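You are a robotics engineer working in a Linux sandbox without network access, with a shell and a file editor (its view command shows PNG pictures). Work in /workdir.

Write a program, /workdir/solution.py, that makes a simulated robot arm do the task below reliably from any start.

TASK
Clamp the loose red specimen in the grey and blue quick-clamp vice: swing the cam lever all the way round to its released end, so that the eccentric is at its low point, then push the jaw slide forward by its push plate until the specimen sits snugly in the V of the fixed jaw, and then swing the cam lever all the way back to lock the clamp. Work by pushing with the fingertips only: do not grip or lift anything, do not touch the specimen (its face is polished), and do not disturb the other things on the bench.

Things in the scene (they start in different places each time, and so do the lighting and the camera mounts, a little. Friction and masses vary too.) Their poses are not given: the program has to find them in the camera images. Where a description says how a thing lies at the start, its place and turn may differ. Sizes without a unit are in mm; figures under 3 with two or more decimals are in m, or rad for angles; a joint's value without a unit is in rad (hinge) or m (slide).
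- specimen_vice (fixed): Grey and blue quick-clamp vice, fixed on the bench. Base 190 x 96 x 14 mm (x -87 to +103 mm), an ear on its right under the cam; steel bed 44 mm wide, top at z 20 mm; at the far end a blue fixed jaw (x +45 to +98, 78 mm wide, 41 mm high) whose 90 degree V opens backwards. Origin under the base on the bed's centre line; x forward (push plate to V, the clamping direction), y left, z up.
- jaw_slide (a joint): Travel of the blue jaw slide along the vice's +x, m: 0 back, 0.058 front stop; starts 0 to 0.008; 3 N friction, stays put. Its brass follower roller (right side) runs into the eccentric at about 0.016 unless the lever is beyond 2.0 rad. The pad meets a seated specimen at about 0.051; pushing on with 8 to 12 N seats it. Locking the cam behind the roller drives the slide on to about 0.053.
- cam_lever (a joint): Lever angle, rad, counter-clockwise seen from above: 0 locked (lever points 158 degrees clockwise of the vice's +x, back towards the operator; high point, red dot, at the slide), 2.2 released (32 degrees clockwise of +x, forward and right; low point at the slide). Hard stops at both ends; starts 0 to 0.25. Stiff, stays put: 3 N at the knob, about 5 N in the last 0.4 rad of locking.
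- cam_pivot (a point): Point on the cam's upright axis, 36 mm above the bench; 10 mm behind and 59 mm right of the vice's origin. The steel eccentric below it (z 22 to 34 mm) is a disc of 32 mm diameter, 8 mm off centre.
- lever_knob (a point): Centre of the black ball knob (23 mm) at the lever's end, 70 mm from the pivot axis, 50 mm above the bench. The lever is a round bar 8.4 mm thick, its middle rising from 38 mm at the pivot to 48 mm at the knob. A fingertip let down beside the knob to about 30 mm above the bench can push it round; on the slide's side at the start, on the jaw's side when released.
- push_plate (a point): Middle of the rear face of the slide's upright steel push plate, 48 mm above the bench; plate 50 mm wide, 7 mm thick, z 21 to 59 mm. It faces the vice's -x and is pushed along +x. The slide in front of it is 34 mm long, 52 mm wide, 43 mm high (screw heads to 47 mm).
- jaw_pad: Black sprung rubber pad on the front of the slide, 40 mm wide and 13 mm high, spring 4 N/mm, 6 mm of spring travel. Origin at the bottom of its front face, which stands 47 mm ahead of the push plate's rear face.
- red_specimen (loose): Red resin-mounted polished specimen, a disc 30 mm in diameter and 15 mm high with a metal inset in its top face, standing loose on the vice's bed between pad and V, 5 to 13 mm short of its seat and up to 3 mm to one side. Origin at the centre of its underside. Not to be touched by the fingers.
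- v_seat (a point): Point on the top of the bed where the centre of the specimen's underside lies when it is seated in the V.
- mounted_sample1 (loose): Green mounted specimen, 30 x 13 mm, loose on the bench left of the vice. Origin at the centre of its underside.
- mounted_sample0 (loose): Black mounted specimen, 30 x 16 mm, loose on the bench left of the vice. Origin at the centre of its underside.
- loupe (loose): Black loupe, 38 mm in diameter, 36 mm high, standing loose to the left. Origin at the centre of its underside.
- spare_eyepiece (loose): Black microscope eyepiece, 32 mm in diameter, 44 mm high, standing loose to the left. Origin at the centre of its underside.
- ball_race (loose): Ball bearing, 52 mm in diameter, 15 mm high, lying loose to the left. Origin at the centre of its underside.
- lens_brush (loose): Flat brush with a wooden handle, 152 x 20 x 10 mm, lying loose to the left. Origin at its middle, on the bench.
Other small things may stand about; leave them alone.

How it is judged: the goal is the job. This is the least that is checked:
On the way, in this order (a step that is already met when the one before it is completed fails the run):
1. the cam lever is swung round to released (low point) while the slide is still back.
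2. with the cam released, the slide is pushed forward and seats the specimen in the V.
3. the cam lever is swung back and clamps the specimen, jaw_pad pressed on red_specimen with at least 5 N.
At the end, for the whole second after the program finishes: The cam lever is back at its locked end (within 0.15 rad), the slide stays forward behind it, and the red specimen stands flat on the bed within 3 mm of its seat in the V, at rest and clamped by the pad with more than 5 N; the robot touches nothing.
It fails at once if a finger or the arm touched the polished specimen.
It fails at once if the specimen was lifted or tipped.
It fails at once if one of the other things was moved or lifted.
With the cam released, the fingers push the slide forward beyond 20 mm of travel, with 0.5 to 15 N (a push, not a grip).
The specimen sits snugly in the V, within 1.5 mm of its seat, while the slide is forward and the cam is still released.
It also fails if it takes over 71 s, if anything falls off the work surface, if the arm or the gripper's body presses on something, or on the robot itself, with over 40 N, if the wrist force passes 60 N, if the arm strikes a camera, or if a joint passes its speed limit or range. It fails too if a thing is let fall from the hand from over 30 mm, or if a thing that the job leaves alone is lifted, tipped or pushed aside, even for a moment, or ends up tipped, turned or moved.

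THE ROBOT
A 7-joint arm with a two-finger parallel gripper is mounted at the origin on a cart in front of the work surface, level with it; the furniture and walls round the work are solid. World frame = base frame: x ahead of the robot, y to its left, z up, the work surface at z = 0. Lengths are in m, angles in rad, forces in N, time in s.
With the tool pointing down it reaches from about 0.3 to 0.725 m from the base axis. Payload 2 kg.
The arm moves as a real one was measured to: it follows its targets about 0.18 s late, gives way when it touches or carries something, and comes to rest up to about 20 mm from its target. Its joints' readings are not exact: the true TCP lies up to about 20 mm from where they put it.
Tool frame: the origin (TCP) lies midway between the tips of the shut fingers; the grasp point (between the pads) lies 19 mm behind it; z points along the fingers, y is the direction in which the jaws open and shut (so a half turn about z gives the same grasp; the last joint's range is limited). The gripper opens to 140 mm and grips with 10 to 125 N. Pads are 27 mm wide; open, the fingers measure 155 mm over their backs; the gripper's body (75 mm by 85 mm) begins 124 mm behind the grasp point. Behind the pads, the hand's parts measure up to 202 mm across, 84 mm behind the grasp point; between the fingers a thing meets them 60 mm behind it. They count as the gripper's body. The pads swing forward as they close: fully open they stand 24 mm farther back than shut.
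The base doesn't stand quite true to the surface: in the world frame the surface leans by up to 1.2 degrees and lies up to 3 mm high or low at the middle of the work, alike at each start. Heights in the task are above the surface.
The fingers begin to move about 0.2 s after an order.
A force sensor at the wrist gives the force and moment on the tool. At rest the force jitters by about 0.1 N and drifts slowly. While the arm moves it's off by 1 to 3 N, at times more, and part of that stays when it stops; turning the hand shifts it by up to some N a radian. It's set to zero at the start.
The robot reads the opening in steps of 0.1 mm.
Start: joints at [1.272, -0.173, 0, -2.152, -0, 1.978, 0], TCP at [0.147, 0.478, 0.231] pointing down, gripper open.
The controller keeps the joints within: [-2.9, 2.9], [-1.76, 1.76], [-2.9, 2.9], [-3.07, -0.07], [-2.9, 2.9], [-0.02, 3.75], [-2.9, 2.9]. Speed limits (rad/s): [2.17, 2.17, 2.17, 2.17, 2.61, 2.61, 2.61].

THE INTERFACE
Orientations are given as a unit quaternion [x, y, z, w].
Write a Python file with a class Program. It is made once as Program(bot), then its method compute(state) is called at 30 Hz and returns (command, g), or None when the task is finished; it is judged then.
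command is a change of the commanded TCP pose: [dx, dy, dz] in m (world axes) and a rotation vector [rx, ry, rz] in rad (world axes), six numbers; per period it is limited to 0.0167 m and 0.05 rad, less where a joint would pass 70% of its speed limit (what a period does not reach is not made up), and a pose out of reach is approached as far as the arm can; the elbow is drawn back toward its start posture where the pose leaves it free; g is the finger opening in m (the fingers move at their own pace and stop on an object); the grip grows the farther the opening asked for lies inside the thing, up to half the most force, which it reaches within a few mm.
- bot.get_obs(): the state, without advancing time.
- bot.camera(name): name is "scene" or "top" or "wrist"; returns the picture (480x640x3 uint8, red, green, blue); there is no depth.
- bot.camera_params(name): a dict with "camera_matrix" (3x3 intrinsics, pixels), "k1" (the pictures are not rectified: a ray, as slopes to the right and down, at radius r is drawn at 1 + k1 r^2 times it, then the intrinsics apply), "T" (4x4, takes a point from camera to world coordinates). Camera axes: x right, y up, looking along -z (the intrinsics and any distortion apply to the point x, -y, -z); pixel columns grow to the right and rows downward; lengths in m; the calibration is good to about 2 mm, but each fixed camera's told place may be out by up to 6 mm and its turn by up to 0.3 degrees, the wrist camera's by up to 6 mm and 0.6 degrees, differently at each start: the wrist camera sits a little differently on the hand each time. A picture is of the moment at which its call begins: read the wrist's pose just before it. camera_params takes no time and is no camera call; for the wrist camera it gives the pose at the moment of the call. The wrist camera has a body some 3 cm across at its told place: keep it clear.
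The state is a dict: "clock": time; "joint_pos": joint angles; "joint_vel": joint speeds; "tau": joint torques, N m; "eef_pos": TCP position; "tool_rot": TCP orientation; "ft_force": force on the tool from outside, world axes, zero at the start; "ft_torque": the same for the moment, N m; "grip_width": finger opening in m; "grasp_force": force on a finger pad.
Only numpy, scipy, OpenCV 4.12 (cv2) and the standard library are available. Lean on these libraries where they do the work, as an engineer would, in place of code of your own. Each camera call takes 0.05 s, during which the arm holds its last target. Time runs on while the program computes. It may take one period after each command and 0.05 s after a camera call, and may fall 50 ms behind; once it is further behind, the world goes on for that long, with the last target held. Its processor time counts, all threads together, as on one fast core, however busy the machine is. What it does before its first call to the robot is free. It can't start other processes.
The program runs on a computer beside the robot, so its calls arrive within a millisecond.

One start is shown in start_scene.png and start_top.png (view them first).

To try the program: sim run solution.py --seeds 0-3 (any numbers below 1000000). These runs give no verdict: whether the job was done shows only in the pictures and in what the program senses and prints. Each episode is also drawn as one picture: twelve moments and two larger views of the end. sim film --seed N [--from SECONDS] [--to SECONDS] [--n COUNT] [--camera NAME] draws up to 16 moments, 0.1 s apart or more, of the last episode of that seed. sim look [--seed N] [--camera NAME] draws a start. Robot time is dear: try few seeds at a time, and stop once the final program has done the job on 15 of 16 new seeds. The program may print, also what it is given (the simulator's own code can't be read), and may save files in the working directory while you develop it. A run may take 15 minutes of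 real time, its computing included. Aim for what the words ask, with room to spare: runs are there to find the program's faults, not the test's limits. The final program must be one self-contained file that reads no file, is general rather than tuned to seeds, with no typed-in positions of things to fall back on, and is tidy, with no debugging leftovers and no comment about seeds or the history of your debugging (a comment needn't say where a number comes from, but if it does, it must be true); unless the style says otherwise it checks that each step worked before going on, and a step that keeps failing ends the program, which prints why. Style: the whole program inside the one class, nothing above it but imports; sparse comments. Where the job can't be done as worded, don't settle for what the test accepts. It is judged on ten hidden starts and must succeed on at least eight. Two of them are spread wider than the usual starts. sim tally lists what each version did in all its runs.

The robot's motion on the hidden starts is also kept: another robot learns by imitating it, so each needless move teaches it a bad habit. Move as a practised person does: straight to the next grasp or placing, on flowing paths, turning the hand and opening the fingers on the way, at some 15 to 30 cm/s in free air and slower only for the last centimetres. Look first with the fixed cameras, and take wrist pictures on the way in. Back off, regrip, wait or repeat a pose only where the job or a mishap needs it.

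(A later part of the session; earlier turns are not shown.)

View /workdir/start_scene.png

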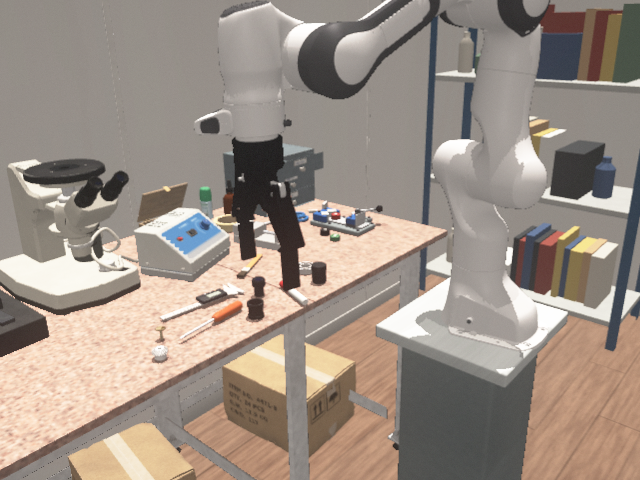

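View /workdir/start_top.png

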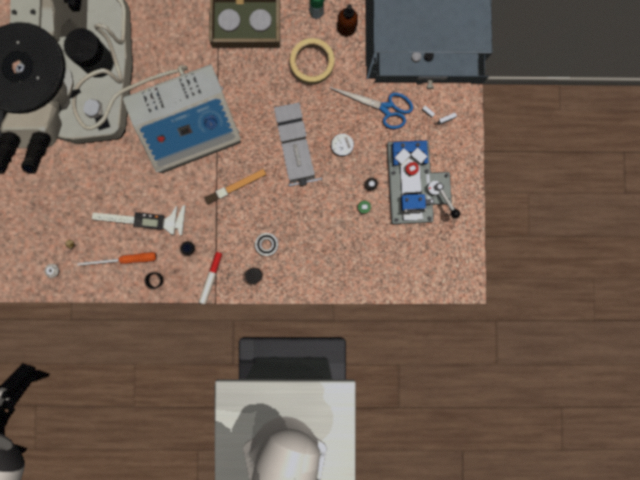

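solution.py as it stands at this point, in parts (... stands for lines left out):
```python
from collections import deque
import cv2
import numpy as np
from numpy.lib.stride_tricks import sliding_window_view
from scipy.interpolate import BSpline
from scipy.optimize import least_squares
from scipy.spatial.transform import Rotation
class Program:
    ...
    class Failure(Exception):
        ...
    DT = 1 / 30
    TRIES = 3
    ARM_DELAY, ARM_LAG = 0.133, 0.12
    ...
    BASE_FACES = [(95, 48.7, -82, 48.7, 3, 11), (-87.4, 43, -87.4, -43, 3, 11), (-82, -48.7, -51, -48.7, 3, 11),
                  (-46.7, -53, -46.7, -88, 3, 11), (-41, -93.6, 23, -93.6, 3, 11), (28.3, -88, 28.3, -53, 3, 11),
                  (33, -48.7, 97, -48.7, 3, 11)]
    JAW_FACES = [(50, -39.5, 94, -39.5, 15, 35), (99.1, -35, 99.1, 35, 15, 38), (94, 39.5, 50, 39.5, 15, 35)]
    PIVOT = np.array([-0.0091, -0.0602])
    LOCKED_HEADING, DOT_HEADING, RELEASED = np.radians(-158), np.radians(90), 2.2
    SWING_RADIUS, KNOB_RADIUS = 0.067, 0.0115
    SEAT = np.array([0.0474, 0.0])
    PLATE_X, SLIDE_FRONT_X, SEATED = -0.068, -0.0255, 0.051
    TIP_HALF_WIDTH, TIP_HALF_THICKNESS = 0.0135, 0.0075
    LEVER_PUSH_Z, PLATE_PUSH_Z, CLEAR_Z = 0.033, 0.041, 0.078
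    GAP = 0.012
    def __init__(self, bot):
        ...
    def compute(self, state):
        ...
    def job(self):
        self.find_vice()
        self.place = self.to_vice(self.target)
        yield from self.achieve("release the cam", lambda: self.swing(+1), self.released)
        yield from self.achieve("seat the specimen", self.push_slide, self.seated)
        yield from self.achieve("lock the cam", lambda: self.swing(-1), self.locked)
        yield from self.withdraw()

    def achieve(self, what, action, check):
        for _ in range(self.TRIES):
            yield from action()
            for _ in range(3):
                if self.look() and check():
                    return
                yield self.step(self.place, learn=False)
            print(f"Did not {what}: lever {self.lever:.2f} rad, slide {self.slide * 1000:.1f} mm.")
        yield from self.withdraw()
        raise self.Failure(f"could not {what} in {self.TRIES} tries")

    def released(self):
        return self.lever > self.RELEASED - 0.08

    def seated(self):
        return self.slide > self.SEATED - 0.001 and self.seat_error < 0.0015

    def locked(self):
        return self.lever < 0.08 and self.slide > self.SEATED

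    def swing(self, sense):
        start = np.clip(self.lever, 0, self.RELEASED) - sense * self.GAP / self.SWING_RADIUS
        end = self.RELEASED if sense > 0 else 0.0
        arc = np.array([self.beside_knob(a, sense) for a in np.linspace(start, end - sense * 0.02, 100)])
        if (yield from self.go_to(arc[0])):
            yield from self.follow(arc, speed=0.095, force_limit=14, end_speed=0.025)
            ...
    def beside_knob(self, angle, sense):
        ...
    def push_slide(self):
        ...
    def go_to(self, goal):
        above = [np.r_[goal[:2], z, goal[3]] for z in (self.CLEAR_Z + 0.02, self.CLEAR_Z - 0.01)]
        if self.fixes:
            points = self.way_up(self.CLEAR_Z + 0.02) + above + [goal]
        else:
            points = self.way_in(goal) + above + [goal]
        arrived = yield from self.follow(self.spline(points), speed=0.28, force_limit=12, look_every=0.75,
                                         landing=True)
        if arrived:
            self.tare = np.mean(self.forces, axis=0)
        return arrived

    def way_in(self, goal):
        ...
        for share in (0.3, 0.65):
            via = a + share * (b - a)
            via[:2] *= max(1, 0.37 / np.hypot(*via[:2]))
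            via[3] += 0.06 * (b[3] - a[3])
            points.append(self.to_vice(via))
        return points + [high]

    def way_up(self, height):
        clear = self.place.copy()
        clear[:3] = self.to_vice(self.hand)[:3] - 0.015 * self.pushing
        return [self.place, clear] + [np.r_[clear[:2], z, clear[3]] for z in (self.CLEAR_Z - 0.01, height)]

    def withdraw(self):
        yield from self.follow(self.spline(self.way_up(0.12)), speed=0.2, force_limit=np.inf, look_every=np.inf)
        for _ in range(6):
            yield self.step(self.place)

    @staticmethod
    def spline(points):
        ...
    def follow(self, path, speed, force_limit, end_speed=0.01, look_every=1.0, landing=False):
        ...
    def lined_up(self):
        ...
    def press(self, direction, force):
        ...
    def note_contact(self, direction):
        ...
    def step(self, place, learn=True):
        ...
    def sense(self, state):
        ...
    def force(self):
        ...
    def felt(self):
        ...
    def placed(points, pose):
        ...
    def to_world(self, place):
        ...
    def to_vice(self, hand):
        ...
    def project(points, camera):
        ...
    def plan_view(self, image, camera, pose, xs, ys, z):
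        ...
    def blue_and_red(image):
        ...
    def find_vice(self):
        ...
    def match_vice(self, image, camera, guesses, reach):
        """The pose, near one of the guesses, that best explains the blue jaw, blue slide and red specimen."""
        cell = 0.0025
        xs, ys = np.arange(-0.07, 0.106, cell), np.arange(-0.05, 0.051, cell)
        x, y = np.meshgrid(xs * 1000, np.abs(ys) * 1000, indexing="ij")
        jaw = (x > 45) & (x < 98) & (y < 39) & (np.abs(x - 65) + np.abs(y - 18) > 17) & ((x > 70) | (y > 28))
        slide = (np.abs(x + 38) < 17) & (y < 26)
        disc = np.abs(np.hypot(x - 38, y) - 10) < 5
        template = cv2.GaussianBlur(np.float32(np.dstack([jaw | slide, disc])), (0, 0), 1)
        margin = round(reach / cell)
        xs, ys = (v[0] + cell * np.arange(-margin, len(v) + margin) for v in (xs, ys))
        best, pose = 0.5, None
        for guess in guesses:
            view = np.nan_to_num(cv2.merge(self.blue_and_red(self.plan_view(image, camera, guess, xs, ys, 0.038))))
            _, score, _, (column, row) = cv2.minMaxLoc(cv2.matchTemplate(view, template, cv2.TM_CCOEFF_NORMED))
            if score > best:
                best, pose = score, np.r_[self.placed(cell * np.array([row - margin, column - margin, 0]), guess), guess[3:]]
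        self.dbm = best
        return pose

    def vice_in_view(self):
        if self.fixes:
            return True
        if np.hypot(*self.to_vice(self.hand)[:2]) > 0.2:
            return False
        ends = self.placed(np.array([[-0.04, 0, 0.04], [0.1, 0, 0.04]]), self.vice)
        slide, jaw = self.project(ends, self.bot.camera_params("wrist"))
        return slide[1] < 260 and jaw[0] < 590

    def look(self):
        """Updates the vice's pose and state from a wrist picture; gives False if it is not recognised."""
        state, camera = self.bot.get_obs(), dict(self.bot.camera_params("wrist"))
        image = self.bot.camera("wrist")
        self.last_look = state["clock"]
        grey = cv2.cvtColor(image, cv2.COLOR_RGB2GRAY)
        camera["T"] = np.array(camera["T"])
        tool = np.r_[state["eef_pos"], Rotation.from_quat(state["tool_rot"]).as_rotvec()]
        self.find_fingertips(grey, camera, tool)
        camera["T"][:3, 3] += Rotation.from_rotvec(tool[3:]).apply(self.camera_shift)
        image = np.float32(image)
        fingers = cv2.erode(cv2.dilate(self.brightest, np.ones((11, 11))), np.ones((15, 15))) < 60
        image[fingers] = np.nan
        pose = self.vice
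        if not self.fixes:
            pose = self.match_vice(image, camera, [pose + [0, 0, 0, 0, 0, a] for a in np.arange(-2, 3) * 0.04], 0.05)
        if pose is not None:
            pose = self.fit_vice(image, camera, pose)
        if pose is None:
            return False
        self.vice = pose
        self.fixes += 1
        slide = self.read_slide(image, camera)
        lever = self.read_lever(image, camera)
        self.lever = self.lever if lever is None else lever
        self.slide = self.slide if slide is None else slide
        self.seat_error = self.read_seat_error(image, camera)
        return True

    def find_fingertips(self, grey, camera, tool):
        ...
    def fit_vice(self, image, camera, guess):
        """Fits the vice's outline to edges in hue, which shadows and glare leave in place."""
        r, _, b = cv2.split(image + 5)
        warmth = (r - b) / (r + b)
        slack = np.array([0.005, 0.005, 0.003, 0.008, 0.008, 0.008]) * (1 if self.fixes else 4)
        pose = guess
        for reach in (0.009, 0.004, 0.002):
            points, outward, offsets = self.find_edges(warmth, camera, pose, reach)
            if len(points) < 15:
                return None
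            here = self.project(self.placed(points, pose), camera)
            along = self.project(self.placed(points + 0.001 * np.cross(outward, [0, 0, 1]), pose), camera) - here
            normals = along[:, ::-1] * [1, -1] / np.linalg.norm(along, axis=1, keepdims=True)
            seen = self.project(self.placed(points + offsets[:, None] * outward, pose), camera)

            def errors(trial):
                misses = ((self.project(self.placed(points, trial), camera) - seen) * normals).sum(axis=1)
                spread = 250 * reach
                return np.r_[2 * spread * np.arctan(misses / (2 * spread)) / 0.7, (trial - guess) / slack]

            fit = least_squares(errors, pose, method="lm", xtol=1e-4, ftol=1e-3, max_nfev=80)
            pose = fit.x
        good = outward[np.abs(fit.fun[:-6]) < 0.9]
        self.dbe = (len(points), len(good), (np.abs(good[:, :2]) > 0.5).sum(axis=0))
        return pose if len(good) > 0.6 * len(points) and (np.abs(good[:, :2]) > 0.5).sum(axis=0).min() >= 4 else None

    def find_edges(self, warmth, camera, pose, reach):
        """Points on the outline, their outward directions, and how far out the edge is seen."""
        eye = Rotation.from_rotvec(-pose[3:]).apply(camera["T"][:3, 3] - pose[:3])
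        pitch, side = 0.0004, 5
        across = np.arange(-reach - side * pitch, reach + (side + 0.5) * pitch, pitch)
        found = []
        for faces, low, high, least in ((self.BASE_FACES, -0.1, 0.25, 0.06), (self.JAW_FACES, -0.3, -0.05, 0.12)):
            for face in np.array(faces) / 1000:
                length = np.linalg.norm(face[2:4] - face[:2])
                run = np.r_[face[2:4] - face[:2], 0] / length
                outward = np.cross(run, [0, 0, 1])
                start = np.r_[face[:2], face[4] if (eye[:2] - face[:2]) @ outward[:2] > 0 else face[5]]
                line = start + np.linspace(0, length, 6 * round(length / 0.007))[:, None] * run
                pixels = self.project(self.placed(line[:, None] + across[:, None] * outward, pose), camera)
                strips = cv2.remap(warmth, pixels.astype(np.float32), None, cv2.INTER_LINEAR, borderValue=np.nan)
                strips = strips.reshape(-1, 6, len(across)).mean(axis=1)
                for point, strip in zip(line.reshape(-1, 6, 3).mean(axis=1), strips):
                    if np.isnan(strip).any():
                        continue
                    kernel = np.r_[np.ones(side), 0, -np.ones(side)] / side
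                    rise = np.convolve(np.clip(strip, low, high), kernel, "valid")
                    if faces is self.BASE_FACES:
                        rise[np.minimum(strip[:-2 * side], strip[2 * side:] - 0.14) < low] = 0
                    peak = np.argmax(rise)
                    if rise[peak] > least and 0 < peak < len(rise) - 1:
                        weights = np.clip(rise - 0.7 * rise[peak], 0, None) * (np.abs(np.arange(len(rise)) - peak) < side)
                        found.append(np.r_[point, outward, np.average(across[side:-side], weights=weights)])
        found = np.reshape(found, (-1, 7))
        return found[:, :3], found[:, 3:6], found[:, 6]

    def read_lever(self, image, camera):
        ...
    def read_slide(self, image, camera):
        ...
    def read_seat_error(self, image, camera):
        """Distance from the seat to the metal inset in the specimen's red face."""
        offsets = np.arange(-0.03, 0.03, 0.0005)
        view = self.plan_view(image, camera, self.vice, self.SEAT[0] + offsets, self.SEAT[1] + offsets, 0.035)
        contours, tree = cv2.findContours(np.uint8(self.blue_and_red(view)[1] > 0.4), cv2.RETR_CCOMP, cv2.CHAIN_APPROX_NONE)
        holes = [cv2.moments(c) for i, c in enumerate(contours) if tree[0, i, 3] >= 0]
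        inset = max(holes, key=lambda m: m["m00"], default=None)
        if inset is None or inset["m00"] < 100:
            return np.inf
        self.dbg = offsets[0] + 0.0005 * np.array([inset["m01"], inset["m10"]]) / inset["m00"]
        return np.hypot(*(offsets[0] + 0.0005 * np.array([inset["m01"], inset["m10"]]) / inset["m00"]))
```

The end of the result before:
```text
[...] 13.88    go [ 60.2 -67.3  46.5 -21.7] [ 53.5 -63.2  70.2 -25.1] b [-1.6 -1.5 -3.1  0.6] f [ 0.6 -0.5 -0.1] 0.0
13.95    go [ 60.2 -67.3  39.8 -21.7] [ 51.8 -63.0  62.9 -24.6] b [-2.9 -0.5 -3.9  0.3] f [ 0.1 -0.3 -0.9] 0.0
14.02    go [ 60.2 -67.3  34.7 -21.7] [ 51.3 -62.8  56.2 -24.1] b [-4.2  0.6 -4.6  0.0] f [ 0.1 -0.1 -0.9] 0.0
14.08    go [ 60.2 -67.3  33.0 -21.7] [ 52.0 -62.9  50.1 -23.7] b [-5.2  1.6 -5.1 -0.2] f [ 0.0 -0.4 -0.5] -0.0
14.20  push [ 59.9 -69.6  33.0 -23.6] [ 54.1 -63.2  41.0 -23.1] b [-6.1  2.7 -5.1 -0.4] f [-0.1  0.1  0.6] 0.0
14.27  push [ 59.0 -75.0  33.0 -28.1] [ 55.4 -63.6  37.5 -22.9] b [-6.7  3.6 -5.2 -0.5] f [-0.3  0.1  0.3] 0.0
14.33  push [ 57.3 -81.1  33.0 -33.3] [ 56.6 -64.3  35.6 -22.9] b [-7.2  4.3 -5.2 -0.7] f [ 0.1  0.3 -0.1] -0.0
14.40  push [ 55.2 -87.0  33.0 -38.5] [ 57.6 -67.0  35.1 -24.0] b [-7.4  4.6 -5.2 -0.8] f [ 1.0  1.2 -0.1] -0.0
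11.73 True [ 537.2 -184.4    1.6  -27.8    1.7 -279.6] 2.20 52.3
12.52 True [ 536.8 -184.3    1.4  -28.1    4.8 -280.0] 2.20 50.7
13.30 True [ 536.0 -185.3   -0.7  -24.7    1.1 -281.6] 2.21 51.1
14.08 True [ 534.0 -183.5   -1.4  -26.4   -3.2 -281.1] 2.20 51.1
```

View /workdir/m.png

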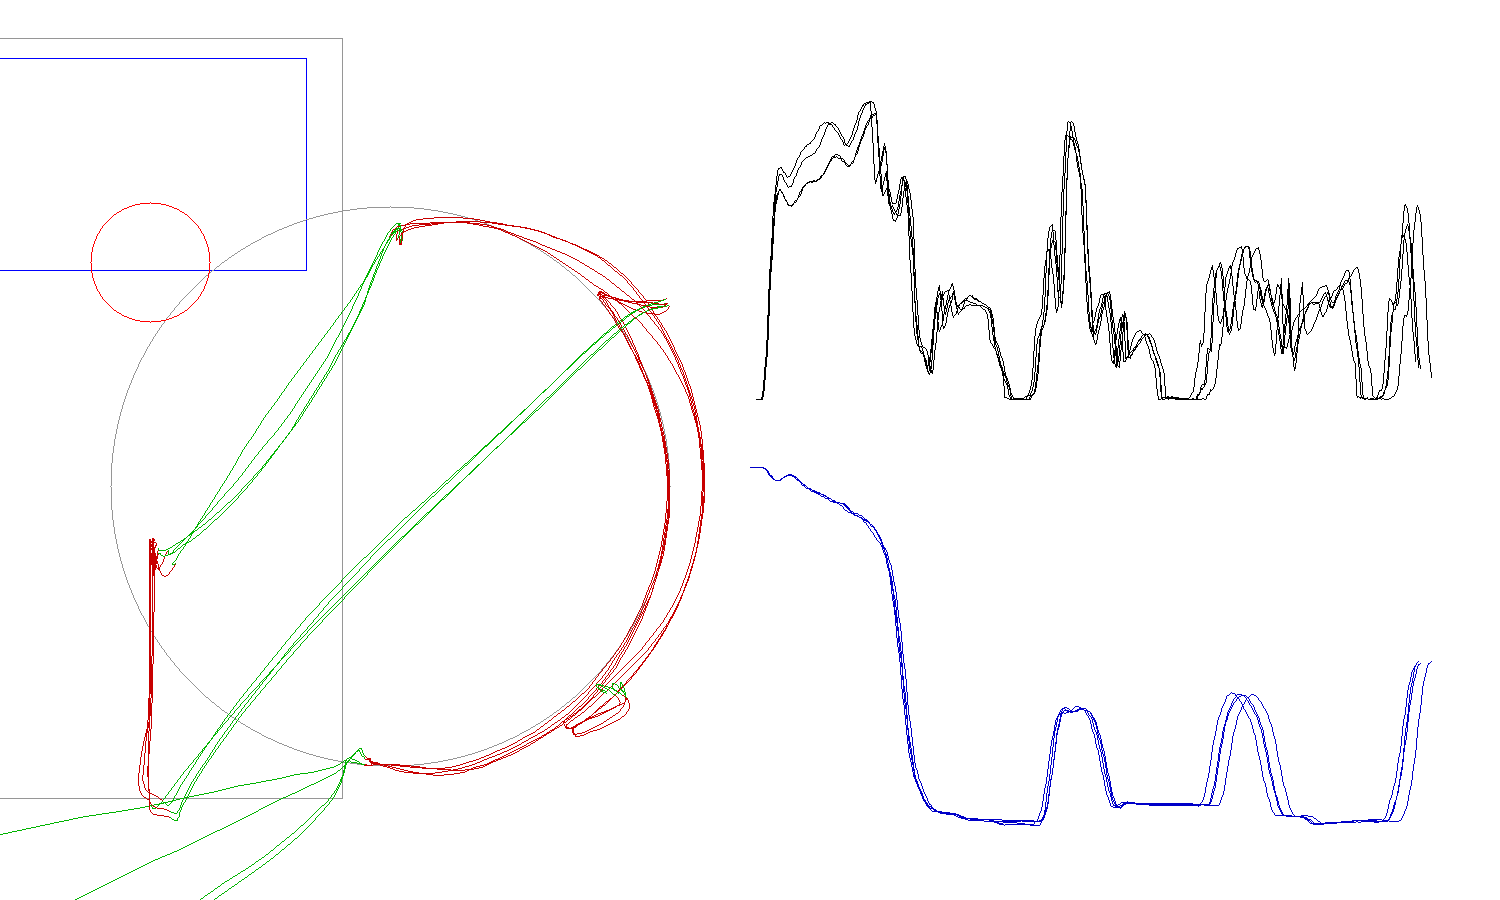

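```bash
cd /workdir; python3 - <<'E'
import re
s=open('solution.py').read()
def rep(a,b):
    global s
    assert s.count(a)==1,(a,s.count(a)); s=s.replace(a,b)
s=re.sub(r" *self\.db[a-z] = .*\n","",s)
a=s.index("    def way_up");b=s.index("    def withdraw")
s=s[:a]+'''    def way_up(self, height):
        tip, yaw = self.to_vice(self.hand)[:3], self.place[3]
        low, high = tip - 0.015 * self.pushing, tip - 0.020 * self.pushing
        return [self.place, np.r_[low, yaw]] + [np.r_[high[:2], z, yaw] for z in (self.CLEAR_Z - 0.01, height)]

'''+s[b:]
a=s.index("    def achieve");b=s.index("    def released")
s=s[:a]+'''    def achieve(self, what, action, check):
        for _ in range(self.TRIES):
            yield from action()
            for _ in range(3):
                seen = self.look()
                if seen and check():
                    print(f"Step '{what}' worked: {self.status()}.")
                    return
                yield self.step(self.place, learn=False)
            why = self.status() if seen else "the wrist camera does not recognise the vice"
            print(f"Step '{what}' failed: {why}.")
        yield from self.withdraw()
        raise self.Failure(f"could not {what} in {self.TRIES} tries: {why}")

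    def status(self):
        text = f"lever {self.lever:.2f} rad, slide {self.slide * 1000:.1f} mm"
        if np.isfinite(self.seat_error):
            text += f", specimen {self.seat_error * 1000:.1f} mm from its seat"
        return text

'''+s[b:]
rep("""        slide = self.read_slide(image, camera)
        lever = self.read_lever(image, camera)
""","""        lever, slide = self.read_lever(image, camera), self.read_slide(image, camera)
""")
rep("""        return pose if len(good) > 0.6 * len(points) and (np.abs(good[:, :2]) > 0.5).sum(axis=0).min() >= 4 else None
""","""        held_both_ways = (np.abs(good[:, :2]) > 0.5).sum(axis=0).min() >= 4
        return pose if held_both_ways and len(good) > 0.6 * len(points) else None
""")
rep("""        contours, tree = cv2.findContours(np.uint8(self.blue_and_red(view)[1] > 0.4), cv2.RETR_CCOMP, cv2.CHAIN_APPROX_NONE)
""","""        red = np.uint8(self.blue_and_red(view)[1] > 0.4)
        contours, tree = cv2.findContours(red, cv2.RETR_CCOMP, cv2.CHAIN_APPROX_NONE)
""")
rep("""                best, pose = score, np.r_[self.placed(cell * np.array([row - margin, column - margin, 0]), guess), guess[3:]]
""","""                origin = self.placed(cell * np.array([row - margin, column - margin, 0]), guess)
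                best, pose = score, np.r_[origin, guess[3:]]
""")
rep("""                        weights = np.clip(rise - 0.7 * rise[peak], 0, None) * (np.abs(np.arange(len(rise)) - peak) < side)
""","""                        near = np.abs(np.arange(len(rise)) - peak) < side
                        weights = near * np.clip(rise - 0.7 * rise[peak], 0, None)
""")
rep("""        if self.fixes:
            points = self.way_up(self.CLEAR_Z + 0.02) + above + [goal]
        else:
            points = self.way_in(goal) + above + [goal]
        arrived = yield from self.follow(self.spline(points), speed=0.28, force_limit=12, look_every=0.75,
                                         landing=True)
""","""        far = np.hypot(*self.place[:2]) > 0.2
        path = self.spline((self.way_in(goal) if far else self.way_up(self.CLEAR_Z + 0.02)) + above + [goal])
        arrived = yield from self.follow(path, speed=0.28, force_limit=12, look_every=0.75, landing=True)
""")
open('solution.py','w').write(s)
E
cat solution.py; awk 'length>120' solution.py
for s in $(seq 20 49); do sim look --seed $s --camera top; done > looks.txt
cat > tt.py <<'E'
import pickle,numpy as np,cv2
exec(open('solution.py').read().replace("        return pose\n\n    def vice_in","        self.sc=best;return pose\n\n    def vice_in"))
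p=pickle.load(open('d/r_36807.pk','rb'))[1][0]
class B:
    get_obs=lambda s:p[1];camera_params=lambda s,n:p[2];camera=lambda s,n:im
for i,l in enumerate(open('looks.txt')):
    im=cv2.imread(l.split()[1])[...,::-1];P=Program(B());P.find_vice();print(20+i,P.vice[:2].round(3),round(np.degrees(P.vice[5])),round(P.sc,2))
E
python3 tt.py
```

```text
from collections import deque

import cv2
import numpy as np
from numpy.lib.stride_tricks import sliding_window_view
from scipy.interpolate import BSpline
from scipy.optimize import least_squares
from scipy.spatial.transform import Rotation


class Program:
    """Releases the cam, seats the specimen and locks the cam, pushing with the shut fingertips.

    A place is (x, y, z, hand yaw) of the fingertips in the vice's frame.
    """

    class Failure(Exception):
        pass

    DT = 1 / 30
    TRIES = 3
    ARM_DELAY, ARM_LAG = 0.133, 0.12

    # Upright faces as x, y of both ends, lower and upper z, in mm. Each looks to the right of its run.
    BASE_FACES = [(95, 48.7, -82, 48.7, 3, 11), (-87.4, 43, -87.4, -43, 3, 11), (-82, -48.7, -51, -48.7, 3, 11),
                  (-46.7, -53, -46.7, -88, 3, 11), (-41, -93.6, 23, -93.6, 3, 11), (28.3, -88, 28.3, -53, 3, 11),
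                  (33, -48.7, 97, -48.7, 3, 11)]
    JAW_FACES = [(50, -39.5, 94, -39.5, 15, 35), (99.1, -35, 99.1, 35, 15, 38), (94, 39.5, 50, 39.5, 15, 35)]
    PIVOT = np.array([-0.0091, -0.0602])
    LOCKED_HEADING, DOT_HEADING, RELEASED = np.radians(-158), np.radians(90), 2.2
    SWING_RADIUS, KNOB_RADIUS = 0.067, 0.0115
    SEAT = np.array([0.0474, 0.0])
    PLATE_X, SLIDE_FRONT_X, SEATED = -0.068, -0.0255, 0.051

    TIP_HALF_WIDTH, TIP_HALF_THICKNESS = 0.0135, 0.0075
    LEVER_PUSH_Z, PLATE_PUSH_Z, CLEAR_Z = 0.033, 0.041, 0.078
    GAP = 0.012

    def __init__(self, bot):
        self.bot = bot
        self.state = bot.get_obs()
        x_axis = Rotation.from_quat(self.state["tool_rot"]).apply([1, 0, 0])
        self.target = np.r_[self.state["eef_pos"], np.arctan2(x_axis[1], x_axis[0])]
        self.hand = self.target.copy()
        self.expected = self.target.copy()
        self.sent = deque([np.r_[self.state["clock"], self.target]], maxlen=15)
        self.bias = np.zeros(4)
        self.forces = deque([self.state["ft_force"]], maxlen=8)
        self.tare = np.zeros(3)
        self.pushing = np.zeros(3)
        self.vice = self.frame = self.place = None
        self.fixes, self.last_look = 0, -np.inf
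        self.brightest = np.zeros((480, 640), np.uint8)
        self.camera_shift = np.zeros(3)
        self.lever, self.slide, self.seat_error = 0.0, 0.0, np.inf
        self.steps = self.job()

    def compute(self, state):
        self.sense(state)
        try:
            return next(self.steps), 0.0
        except StopIteration:
            print("Done: the specimen is seated and the cam is locked.")
        except self.Failure as why:
            print(f"Stopped: {why}.")
        return None

    # The job

    def job(self):
        self.find_vice()
        self.place = self.to_vice(self.target)
        yield from self.achieve("release the cam", lambda: self.swing(+1), self.released)
        yield from self.achieve("seat the specimen", self.push_slide, self.seated)
        yield from self.achieve("lock the cam", lambda: self.swing(-1), self.locked)
        yield from self.withdraw()

    def achieve(self, what, action, check):
        for _ in range(self.TRIES):
            yield from action()
            for _ in range(3):
                seen = self.look()
                if seen and check():
                    print(f"Step '{what}' worked: {self.status()}.")
                    return
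                yield self.step(self.place, learn=False)
            why = self.status() if seen else "the wrist camera does not recognise the vice"
            print(f"Step '{what}' failed: {why}.")
        yield from self.withdraw()
        raise self.Failure(f"could not {what} in {self.TRIES} tries: {why}")

    def status(self):
        text = f"lever {self.lever:.2f} rad, slide {self.slide * 1000:.1f} mm"
        if np.isfinite(self.seat_error):
            text += f", specimen {self.seat_error * 1000:.1f} mm from its seat"
        return text

    def released(self):
        return self.lever > self.RELEASED - 0.08

    def seated(self):
        return self.slide > self.SEATED - 0.001 and self.seat_error < 0.0015

    def locked(self):
        return self.lever < 0.08 and self.slide > self.SEATED

    def swing(self, sense):
        start = np.clip(self.lever, 0, self.RELEASED) - sense * self.GAP / self.SWING_RADIUS
        end = self.RELEASED if sense > 0 else 0.0
        arc = np.array([self.beside_knob(a, sense) for a in np.linspace(start, end - sense * 0.02, 100)])
        if (yield from self.go_to(arc[0])):
            yield from self.follow(arc, speed=0.095, force_limit=14, end_speed=0.025)
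            heading = self.LOCKED_HEADING + end
            yield from self.press(sense * np.array([-np.sin(heading), np.cos(heading), 0]), 6 if sense > 0 else 9)

    def beside_knob(self, angle, sense):
        heading = self.LOCKED_HEADING + angle
        knob = self.PIVOT + self.SWING_RADIUS * np.array([np.cos(heading), np.sin(heading)])
        # The flat of the fingers faces the knob, as far as the last joint allows.
        x, y = self.to_world(np.r_[knob, 0, 0])[:2]
        yaw = max(heading, np.arctan2(y, x) - 2.7 - self.frame[5])
        reach = sense * (self.KNOB_RADIUS + self.TIP_HALF_THICKNESS)
        return np.array([knob[0] + reach * np.sin(yaw), knob[1] - reach * np.cos(yaw), self.LEVER_PUSH_Z, yaw])

    def push_slide(self):
        travel = np.linspace(self.slide - self.GAP, self.SEATED - 0.002, 50)
        line = np.array([[self.PLATE_X + s - self.TIP_HALF_THICKNESS, 0, self.PLATE_PUSH_Z, -np.pi / 2]
                         for s in travel])
        if (yield from self.go_to(line[0])):
            yield from self.follow(line, speed=0.06, force_limit=9, end_speed=0.025)
            yield from self.press(np.array([1.0, 0, 0]), 10)

    # Motion

    def go_to(self, goal):
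        above = [np.r_[goal[:2], z, goal[3]] for z in (self.CLEAR_Z + 0.02, self.CLEAR_Z - 0.01)]
        far = np.hypot(*self.place[:2]) > 0.2
        path = self.spline((self.way_in(goal) if far else self.way_up(self.CLEAR_Z + 0.02)) + above + [goal])
        arrived = yield from self.follow(path, speed=0.28, force_limit=12, look_every=0.75, landing=True)
        if arrived:
            self.tare = np.mean(self.forces, axis=0)
        return arrived

    def way_in(self, goal):
        high = np.r_[goal[:2], 0.19, goal[3]]
        a, b = self.to_world(self.place), self.to_world(high)
        points = [self.place]
        for share in (0.3, 0.65):
            via = a + share * (b - a)
            via[:2] *= max(1, 0.37 / np.hypot(*via[:2]))
            via[3] += 0.06 * (b[3] - a[3])
            points.append(self.to_vice(via))
        return points + [high]

    def way_up(self, height):
        tip, yaw = self.to_vice(self.hand)[:3], self.place[3]
        low, high = tip - 0.015 * self.pushing, tip - 0.020 * self.pushing
        return [self.place, np.r_[low, yaw]] + [np.r_[high[:2], z, yaw] for z in (self.CLEAR_Z - 0.01, height)]

    def withdraw(self):
        yield from self.follow(self.spline(self.way_up(0.12)), speed=0.2, force_limit=np.inf, look_every=np.inf)
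        for _ in range(6):
            yield self.step(self.place)

    @staticmethod
    def spline(points):
        knots = np.r_[0, 0, np.linspace(0, 1, len(points) - 1), 1, 1]
        return BSpline(knots, np.array(points), 2)(np.linspace(0, 1, 300))

    def follow(self, path, speed, force_limit, end_speed=0.01, look_every=1.0, landing=False):
        """Runs along a path; gives False if something stops the hand first."""
        legs = np.diff(path, axis=0)
        lengths = np.linalg.norm(legs[:, :3], axis=1) + 1e-9
        run = np.r_[0, np.cumsum(lengths)]
        bends = np.linalg.norm(np.gradient(legs[:, :3] / lengths[:, None], axis=0), axis=1) / lengths
        limits = np.minimum(np.sqrt(0.9 / (bends + 1e-9)), 1.4 * lengths / (np.abs(legs[:, 3]) + 1e-9))
        limits = np.r_[np.minimum(limits, speed), end_speed]
        if landing:
            limits[run > run[-1] - 0.03] = np.minimum(limits[run > run[-1] - 0.03], 0.1)
        for i in reversed(range(len(lengths))):
            limits[i] = min(limits[i], np.sqrt(limits[i + 1] ** 2 + 4 * speed * lengths[i]))
        began = self.state["clock"]
        done = pace = waited = 0.0
        while done < run[-1]:
            unloading = self.pushing.any() and self.state["clock"] - began < 0.45
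            if not unloading and np.linalg.norm(self.force()) > force_limit:
                felt = self.felt()
                self.note_contact(-felt / np.linalg.norm(felt))
                return False
            if self.place[2] > self.CLEAR_Z + 0.012:
                self.tare = self.tare + 0.05 * self.force()
            limit = np.interp(done, run, limits)
            left = run[-1] - done
            if landing and self.place[2] < self.CLEAR_Z + 0.012 and left < 0.07 and not self.lined_up():
                limit = 0.0
                waited += self.DT
                if waited > 2:
                    return False
            pace = np.clip(limit, pace - 1.5 * self.DT, pace + 0.7 * self.DT)
            done += pace * self.DT
            pause = look_every if self.fixes > 1 else 0.2
            if self.state["clock"] - self.last_look > pause and self.vice_in_view():
                self.look()
            yield self.step(np.array([np.interp(done, run, c) for c in path.T]), learn=not unloading)
        self.pushing = np.zeros(3)
        return True

    def lined_up(self):
        unmet = self.hand - self.expected - self.bias
        shift = self.placed(self.place[:3], self.frame) - self.placed(self.place[:3], self.vice)
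        return self.fixes > 0 and np.hypot(*(unmet[:2] + shift[:2])) < 0.006

    def press(self, direction, force):
        """Leans on a stop until the force is reached."""
        for _ in range(90):
            felt = self.felt()
            short = force + felt @ direction
            if short < 0.5:
                break
            sideways = felt - (felt @ direction) * direction
            velocity = direction * min(0.006 * short + 0.006, 0.035) + np.clip(0.002 * sideways, -0.01, 0.01)
            yield self.step(self.place + np.r_[velocity * self.DT, 0], learn=False)
        self.note_contact(direction)

    def note_contact(self, direction):
        """Moves the give of the arm from the bias into the place, so that the next path unloads it."""
        along = Rotation.from_rotvec(self.frame[3:]).apply(direction)
        lean = -self.bias[:3] @ along
        self.bias[:3] += lean * along
        self.place = self.place + np.r_[lean * direction, 0]
        self.pushing = direction

    def step(self, place, learn=True):
        """One period's command toward a place, less the arm's observed offset from its targets."""
        self.place = place
        self.frame += 0.15 * (self.vice - self.frame)
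        if learn:
            self.bias += 0.15 * (self.hand - self.expected - self.bias)
            self.bias = np.clip(self.bias, [-0.03] * 3 + [-0.05], [0.03] * 3 + [0.05])
        change = self.to_world(place) - self.bias - self.target
        change[:3] *= min(1, 0.016 / (np.linalg.norm(change[:3]) + 1e-12))
        change[3] = np.clip(change[3], -0.049, 0.049)
        self.target = self.target + change
        self.sent.append(np.r_[self.bot.get_obs()["clock"] + self.DT, self.target])
        return np.r_[change[:3], 0, 0, change[3]]

    def sense(self, state):
        elapsed, self.state = state["clock"] - self.state["clock"], state
        x_axis = Rotation.from_quat(state["tool_rot"]).apply([1, 0, 0])
        turn = np.angle(complex(*x_axis[:2]) * np.exp(-1j * self.hand[3]))
        self.hand = np.r_[state["eef_pos"], self.hand[3] + turn]
        times, *columns = np.array(self.sent).T
        delayed = np.array([np.interp(state["clock"] - self.ARM_DELAY, times, c) for c in columns])
        self.expected += (1 - np.exp(-elapsed / self.ARM_LAG)) * (delayed - self.expected)
        self.forces.append(state["ft_force"])

    def force(self):
        return np.mean(list(self.forces)[-3:], axis=0) - self.tare

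    def felt(self):
        return Rotation.from_rotvec(-self.frame[3:]).apply(self.force())

    # Geometry. A vice pose is its origin and rotation vector, in the frame of the arm's readings.

    @staticmethod
    def placed(points, pose):
        return points @ Rotation.from_rotvec(pose[3:]).as_matrix().T + pose[:3]

    def to_world(self, place):
        return np.r_[self.placed(place[:3], self.frame), place[3] + self.frame[5]]

    def to_vice(self, hand):
        return np.r_[Rotation.from_rotvec(-self.frame[3:]).apply(hand[:3] - self.frame[:3]), hand[3] - self.frame[5]]

    @staticmethod
    def project(points, camera):
        T, K = camera["T"], camera["camera_matrix"]
        local = (points - T[:3, 3]) @ T[:3, :3]
        ray = local[..., :2] * [1, -1] / -local[..., 2:]
        ray = ray * (1 + camera["k1"] * (ray ** 2).sum(-1, keepdims=True))
        return ray * [K[0, 0], K[1, 1]] + K[:2, 2]

    def plan_view(self, image, camera, pose, xs, ys, z):
        """The picture resampled on a level grid of a frame; rows run along x."""
        grid = np.stack(np.broadcast_arrays(xs[:, None], ys[None, :], z), axis=-1)
        pixels = self.project(self.placed(grid, pose), camera).astype(np.float32)
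        return cv2.remap(image, pixels, None, cv2.INTER_LINEAR, borderValue=(np.nan,) * 3)

    # Vision

    @staticmethod
    def blue_and_red(image):
        r, g, b = cv2.split(image + 5)
        return np.clip((b - r) / (b + r) / 0.3, 0, 1), np.clip(((r - g) / (r + g) - 0.2) / 0.2, 0, 1)

    def find_vice(self):
        camera, image = self.bot.camera_params("top"), np.float32(self.bot.camera("top"))
        xs, ys = np.arange(0.25, 0.8, 0.0025), np.arange(-0.6, 0.6, 0.0025)
        red = self.blue_and_red(self.plan_view(image, camera, np.zeros(6), xs, ys, 0.035))[1]
        _, _, stats, centres = cv2.connectedComponentsWithStats(np.uint8(red > 0.5))
        guesses = []
        for (column, row), (_, _, width, height, area) in zip(centres, stats):
            if area > 30 and max(width, height) < 20:
                disc = np.array([xs[round(row)], ys[round(column)]])
                guesses += [np.r_[disc - 0.038 * np.array([np.cos(yaw), np.sin(yaw)]), 0, 0, 0, yaw]
                            for yaw in np.radians(np.arange(-75, 76, 3))]
        self.vice = self.match_vice(image, camera, guesses, 0.01)
        if self.vice is None:
            raise self.Failure("the vice is not in the top camera's picture")
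        self.frame = self.vice.copy()

    def match_vice(self, image, camera, guesses, reach):
        """The pose, near one of the guesses, that best explains the blue jaw, blue slide and red specimen."""
        cell = 0.0025
        xs, ys = np.arange(-0.07, 0.106, cell), np.arange(-0.05, 0.051, cell)
        x, y = np.meshgrid(xs * 1000, np.abs(ys) * 1000, indexing="ij")
        jaw = (x > 45) & (x < 98) & (y < 39) & (np.abs(x - 65) + np.abs(y - 18) > 17) & ((x > 70) | (y > 28))
        slide = (np.abs(x + 38) < 17) & (y < 26)
        disc = np.abs(np.hypot(x - 38, y) - 10) < 5
        template = cv2.GaussianBlur(np.float32(np.dstack([jaw | slide, disc])), (0, 0), 1)
        margin = round(reach / cell)
        xs, ys = (v[0] + cell * np.arange(-margin, len(v) + margin) for v in (xs, ys))
        best, pose = 0.5, None
        for guess in guesses:
            view = np.nan_to_num(cv2.merge(self.blue_and_red(self.plan_view(image, camera, guess, xs, ys, 0.038))))
            _, score, _, (column, row) = cv2.minMaxLoc(cv2.matchTemplate(view, template, cv2.TM_CCOEFF_NORMED))
            if score > best:
                origin = self.placed(cell * np.array([row - margin, column - margin, 0]), guess)
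                best, pose = score, np.r_[origin, guess[3:]]
        return pose

    def vice_in_view(self):
        if self.fixes:
            return True
        if np.hypot(*self.to_vice(self.hand)[:2]) > 0.2:
            return False
        ends = self.placed(np.array([[-0.04, 0, 0.04], [0.1, 0, 0.04]]), self.vice)
        slide, jaw = self.project(ends, self.bot.camera_params("wrist"))
        return slide[1] < 260 and jaw[0] < 590

    def look(self):
        """Updates the vice's pose and state from a wrist picture; gives False if it is not recognised."""
        state, camera = self.bot.get_obs(), dict(self.bot.camera_params("wrist"))
        image = self.bot.camera("wrist")
        self.last_look = state["clock"]
        grey = cv2.cvtColor(image, cv2.COLOR_RGB2GRAY)
        camera["T"] = np.array(camera["T"])
        tool = np.r_[state["eef_pos"], Rotation.from_quat(state["tool_rot"]).as_rotvec()]
        self.find_fingertips(grey, camera, tool)
        camera["T"][:3, 3] += Rotation.from_rotvec(tool[3:]).apply(self.camera_shift)
        image = np.float32(image)
        fingers = cv2.erode(cv2.dilate(self.brightest, np.ones((11, 11))), np.ones((15, 15))) < 60
        image[fingers] = np.nan
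        pose = self.vice
        if not self.fixes:
            pose = self.match_vice(image, camera, [pose + [0, 0, 0, 0, 0, a] for a in np.arange(-2, 3) * 0.04], 0.05)
        if pose is not None:
            pose = self.fit_vice(image, camera, pose)
        if pose is None:
            return False
        self.vice = pose
        self.fixes += 1
        lever, slide = self.read_lever(image, camera), self.read_slide(image, camera)
        self.lever = self.lever if lever is None else lever
        self.slide = self.slide if slide is None else slide
        self.seat_error = self.read_seat_error(image, camera)
        return True

    def find_fingertips(self, grey, camera, tool):
        """Finds how the camera sits on the hand from the black fingertips' outline."""
        self.brightest = np.maximum(self.brightest, grey)
        w, t = self.TIP_HALF_WIDTH, self.TIP_HALF_THICKNESS
        face = np.array([[-w, -t, 0], [-w, t, 0], [-w, t, -0.04], [-w, -t, -0.04]])
        outline = self.project(self.placed(face, tool), camera)
        u, v = np.round(outline[:2].mean(axis=0)).astype(int)
        template = np.full((28, 49), 255, np.uint8)
        cv2.fillConvexPoly(template, np.int32((outline - [u - 24, v - 10]) * 16), 0, cv2.LINE_AA, 4)
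        window = np.minimum(self.brightest[v - 40:v + 48, u - 54:u + 55], 110)
        _, score, _, at = cv2.minMaxLoc(cv2.matchTemplate(window, template, cv2.TM_CCOEFF_NORMED))
        if score > 0.8:
            depth = (camera["T"][:3, 3] - tool[:3]) @ camera["T"][:3, 2]
            right, down = (np.array(at) - 30) * depth / camera["camera_matrix"][0, 0]
            self.camera_shift = Rotation.from_rotvec(-tool[3:]).apply(camera["T"][:3, :3] @ [-right, down, 0])

    def fit_vice(self, image, camera, guess):
        """Fits the vice's outline to edges in hue, which shadows and glare leave in place."""
        r, _, b = cv2.split(image + 5)
        warmth = (r - b) / (r + b)
        slack = np.array([0.005, 0.005, 0.003, 0.008, 0.008, 0.008]) * (1 if self.fixes else 4)
        pose = guess
        for reach in (0.009, 0.004, 0.002):
            points, outward, offsets = self.find_edges(warmth, camera, pose, reach)
            if len(points) < 15:
                return None
            here = self.project(self.placed(points, pose), camera)
            along = self.project(self.placed(points + 0.001 * np.cross(outward, [0, 0, 1]), pose), camera) - here
            normals = along[:, ::-1] * [1, -1] / np.linalg.norm(along, axis=1, keepdims=True)
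            seen = self.project(self.placed(points + offsets[:, None] * outward, pose), camera)

            def errors(trial):
                misses = ((self.project(self.placed(points, trial), camera) - seen) * normals).sum(axis=1)
                spread = 250 * reach
                return np.r_[2 * spread * np.arctan(misses / (2 * spread)) / 0.7, (trial - guess) / slack]

            fit = least_squares(errors, pose, method="lm", xtol=1e-4, ftol=1e-3, max_nfev=80)
            pose = fit.x
        good = outward[np.abs(fit.fun[:-6]) < 0.9]
        held_both_ways = (np.abs(good[:, :2]) > 0.5).sum(axis=0).min() >= 4
        return pose if held_both_ways and len(good) > 0.6 * len(points) else None

    def find_edges(self, warmth, camera, pose, reach):
        """Points on the outline, their outward directions, and how far out the edge is seen."""
        eye = Rotation.from_rotvec(-pose[3:]).apply(camera["T"][:3, 3] - pose[:3])
        pitch, side = 0.0004, 5
        across = np.arange(-reach - side * pitch, reach + (side + 0.5) * pitch, pitch)
        found = []
        for faces, low, high, least in ((self.BASE_FACES, -0.1, 0.25, 0.06), (self.JAW_FACES, -0.3, -0.05, 0.12)):
            for face in np.array(faces) / 1000:
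                length = np.linalg.norm(face[2:4] - face[:2])
                run = np.r_[face[2:4] - face[:2], 0] / length
                outward = np.cross(run, [0, 0, 1])
                start = np.r_[face[:2], face[4] if (eye[:2] - face[:2]) @ outward[:2] > 0 else face[5]]
                line = start + np.linspace(0, length, 6 * round(length / 0.007))[:, None] * run
                pixels = self.project(self.placed(line[:, None] + across[:, None] * outward, pose), camera)
                strips = cv2.remap(warmth, pixels.astype(np.float32), None, cv2.INTER_LINEAR, borderValue=np.nan)
                strips = strips.reshape(-1, 6, len(across)).mean(axis=1)
                for point, strip in zip(line.reshape(-1, 6, 3).mean(axis=1), strips):
                    if np.isnan(strip).any():
                        continue
                    kernel = np.r_[np.ones(side), 0, -np.ones(side)] / side
                    rise = np.convolve(np.clip(strip, low, high), kernel, "valid")
                    if faces is self.BASE_FACES:
                        rise[np.minimum(strip[:-2 * side], strip[2 * side:] - 0.14) < low] = 0
                    peak = np.argmax(rise)
                    if rise[peak] > least and 0 < peak < len(rise) - 1:
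                        near = np.abs(np.arange(len(rise)) - peak) < side
                        weights = near * np.clip(rise - 0.7 * rise[peak], 0, None)
                        found.append(np.r_[point, outward, np.average(across[side:-side], weights=weights)])
        found = np.reshape(found, (-1, 7))
        return found[:, :3], found[:, 3:6], found[:, 6]

    def read_lever(self, image, camera):
        """The lever's angle from the red dot on the eccentric."""
        offsets = np.arange(-0.025, 0.025, 0.0004)
        view = self.plan_view(image, camera, self.vice, self.PIVOT[0] + offsets, self.PIVOT[1] + offsets, 0.034)
        spokes = offsets[:, None] + 1j * offsets
        red = self.blue_and_red(view)[1] * (np.abs(np.abs(spokes) - 0.019) < 0.005)
        count, labels, stats, _ = cv2.connectedComponentsWithStats(np.uint8(red > 0.3))
        if count < 2 or not 25 < stats[1:, cv2.CC_STAT_AREA].max() < 200:
            return None
        dot = spokes[labels == 1 + np.argmax(stats[1:, cv2.CC_STAT_AREA])].mean()
        return (np.angle(dot) - self.DOT_HEADING + 2) % (2 * np.pi) - 2

    def read_slide(self, image, camera):
        """The slide's travel from the front edge of its blue top."""
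        xs, ys = np.arange(-0.040, 0.044, 0.0004), np.arange(-0.022, 0.022, 0.001)
        blue = self.blue_and_red(self.plan_view(image, camera, self.vice, xs, ys, 0.043))[0]
        fall = sliding_window_view(blue, 16, axis=0) @ np.repeat([1 / 8, -1 / 8], 8)
        edge = np.nansum(fall, axis=1) / np.maximum(np.isfinite(fall).sum(axis=1), 10)
        return xs[np.argmax(edge) + 8] - self.SLIDE_FRONT_X if edge.max() > 0.6 else None

    def read_seat_error(self, image, camera):
        """Distance from the seat to the metal inset in the specimen's red face."""
        offsets = np.arange(-0.03, 0.03, 0.0005)
        view = self.plan_view(image, camera, self.vice, self.SEAT[0] + offsets, self.SEAT[1] + offsets, 0.035)
        red = np.uint8(self.blue_and_red(view)[1] > 0.4)
        contours, tree = cv2.findContours(red, cv2.RETR_CCOMP, cv2.CHAIN_APPROX_NONE)
        holes = [cv2.moments(c) for i, c in enumerate(contours) if tree[0, i, 3] >= 0]
        inset = max(holes, key=lambda m: m["m00"], default=None)
        if inset is None or inset["m00"] < 100:
            return np.inf
        return np.hypot(*(offsets[0] + 0.0005 * np.array([inset["m01"], inset["m10"]]) / inset["m00"]))
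20 [ 0.442 -0.236] -6 0.91
21 [ 0.546 -0.22 ] -21 0.92
22 [ 0.524 -0.336] -3 0.89
23 [ 0.506 -0.25 ] -21 0.88
24 [ 0.477 -0.254] -6 0.92
25 [ 0.565 -0.208] -12 0.86
26 [ 0.561 -0.282] -15 0.9
27 [ 0.529 -0.296] -3 0.86
28 [ 0.527 -0.178] -21 0.89
29 [ 0.511 -0.253] -15 0.9
30 [ 0.497 -0.279] -6 0.92
31 [ 0.568 -0.287] -9 0.92
32 [ 0.545 -0.234] 3 0.91
33 [ 0.451 -0.23 ] -15 0.93
34 [ 0.522 -0.23 ] 0 0.89
35 [ 0.549 -0.293] 6 0.89
36 [ 0.462 -0.287] -9 0.91
37 [ 0.445 -0.163] -3 0.91
38 [ 0.47  -0.223] -3 0.9
39 [ 0.55  -0.298] -12 0.91
40 [ 0.472 -0.272] -24 0.89
41 [ 0.487 -0.222] 3 0.9
42 [ 0.559 -0.236] -3 0.88
43 [ 0.507 -0.235] -9 0.91
44 [ 0.487 -0.203] 6 0.92
45 [ 0.462 -0.264] 3 0.93
46 [ 0.505 -0.192] -9 0.91
47 [ 0.531 -0.276] -18 0.92
48 [ 0.52 -0.25] 0 0.91
49 [ 0.477 -0.276] -6 0.9
```

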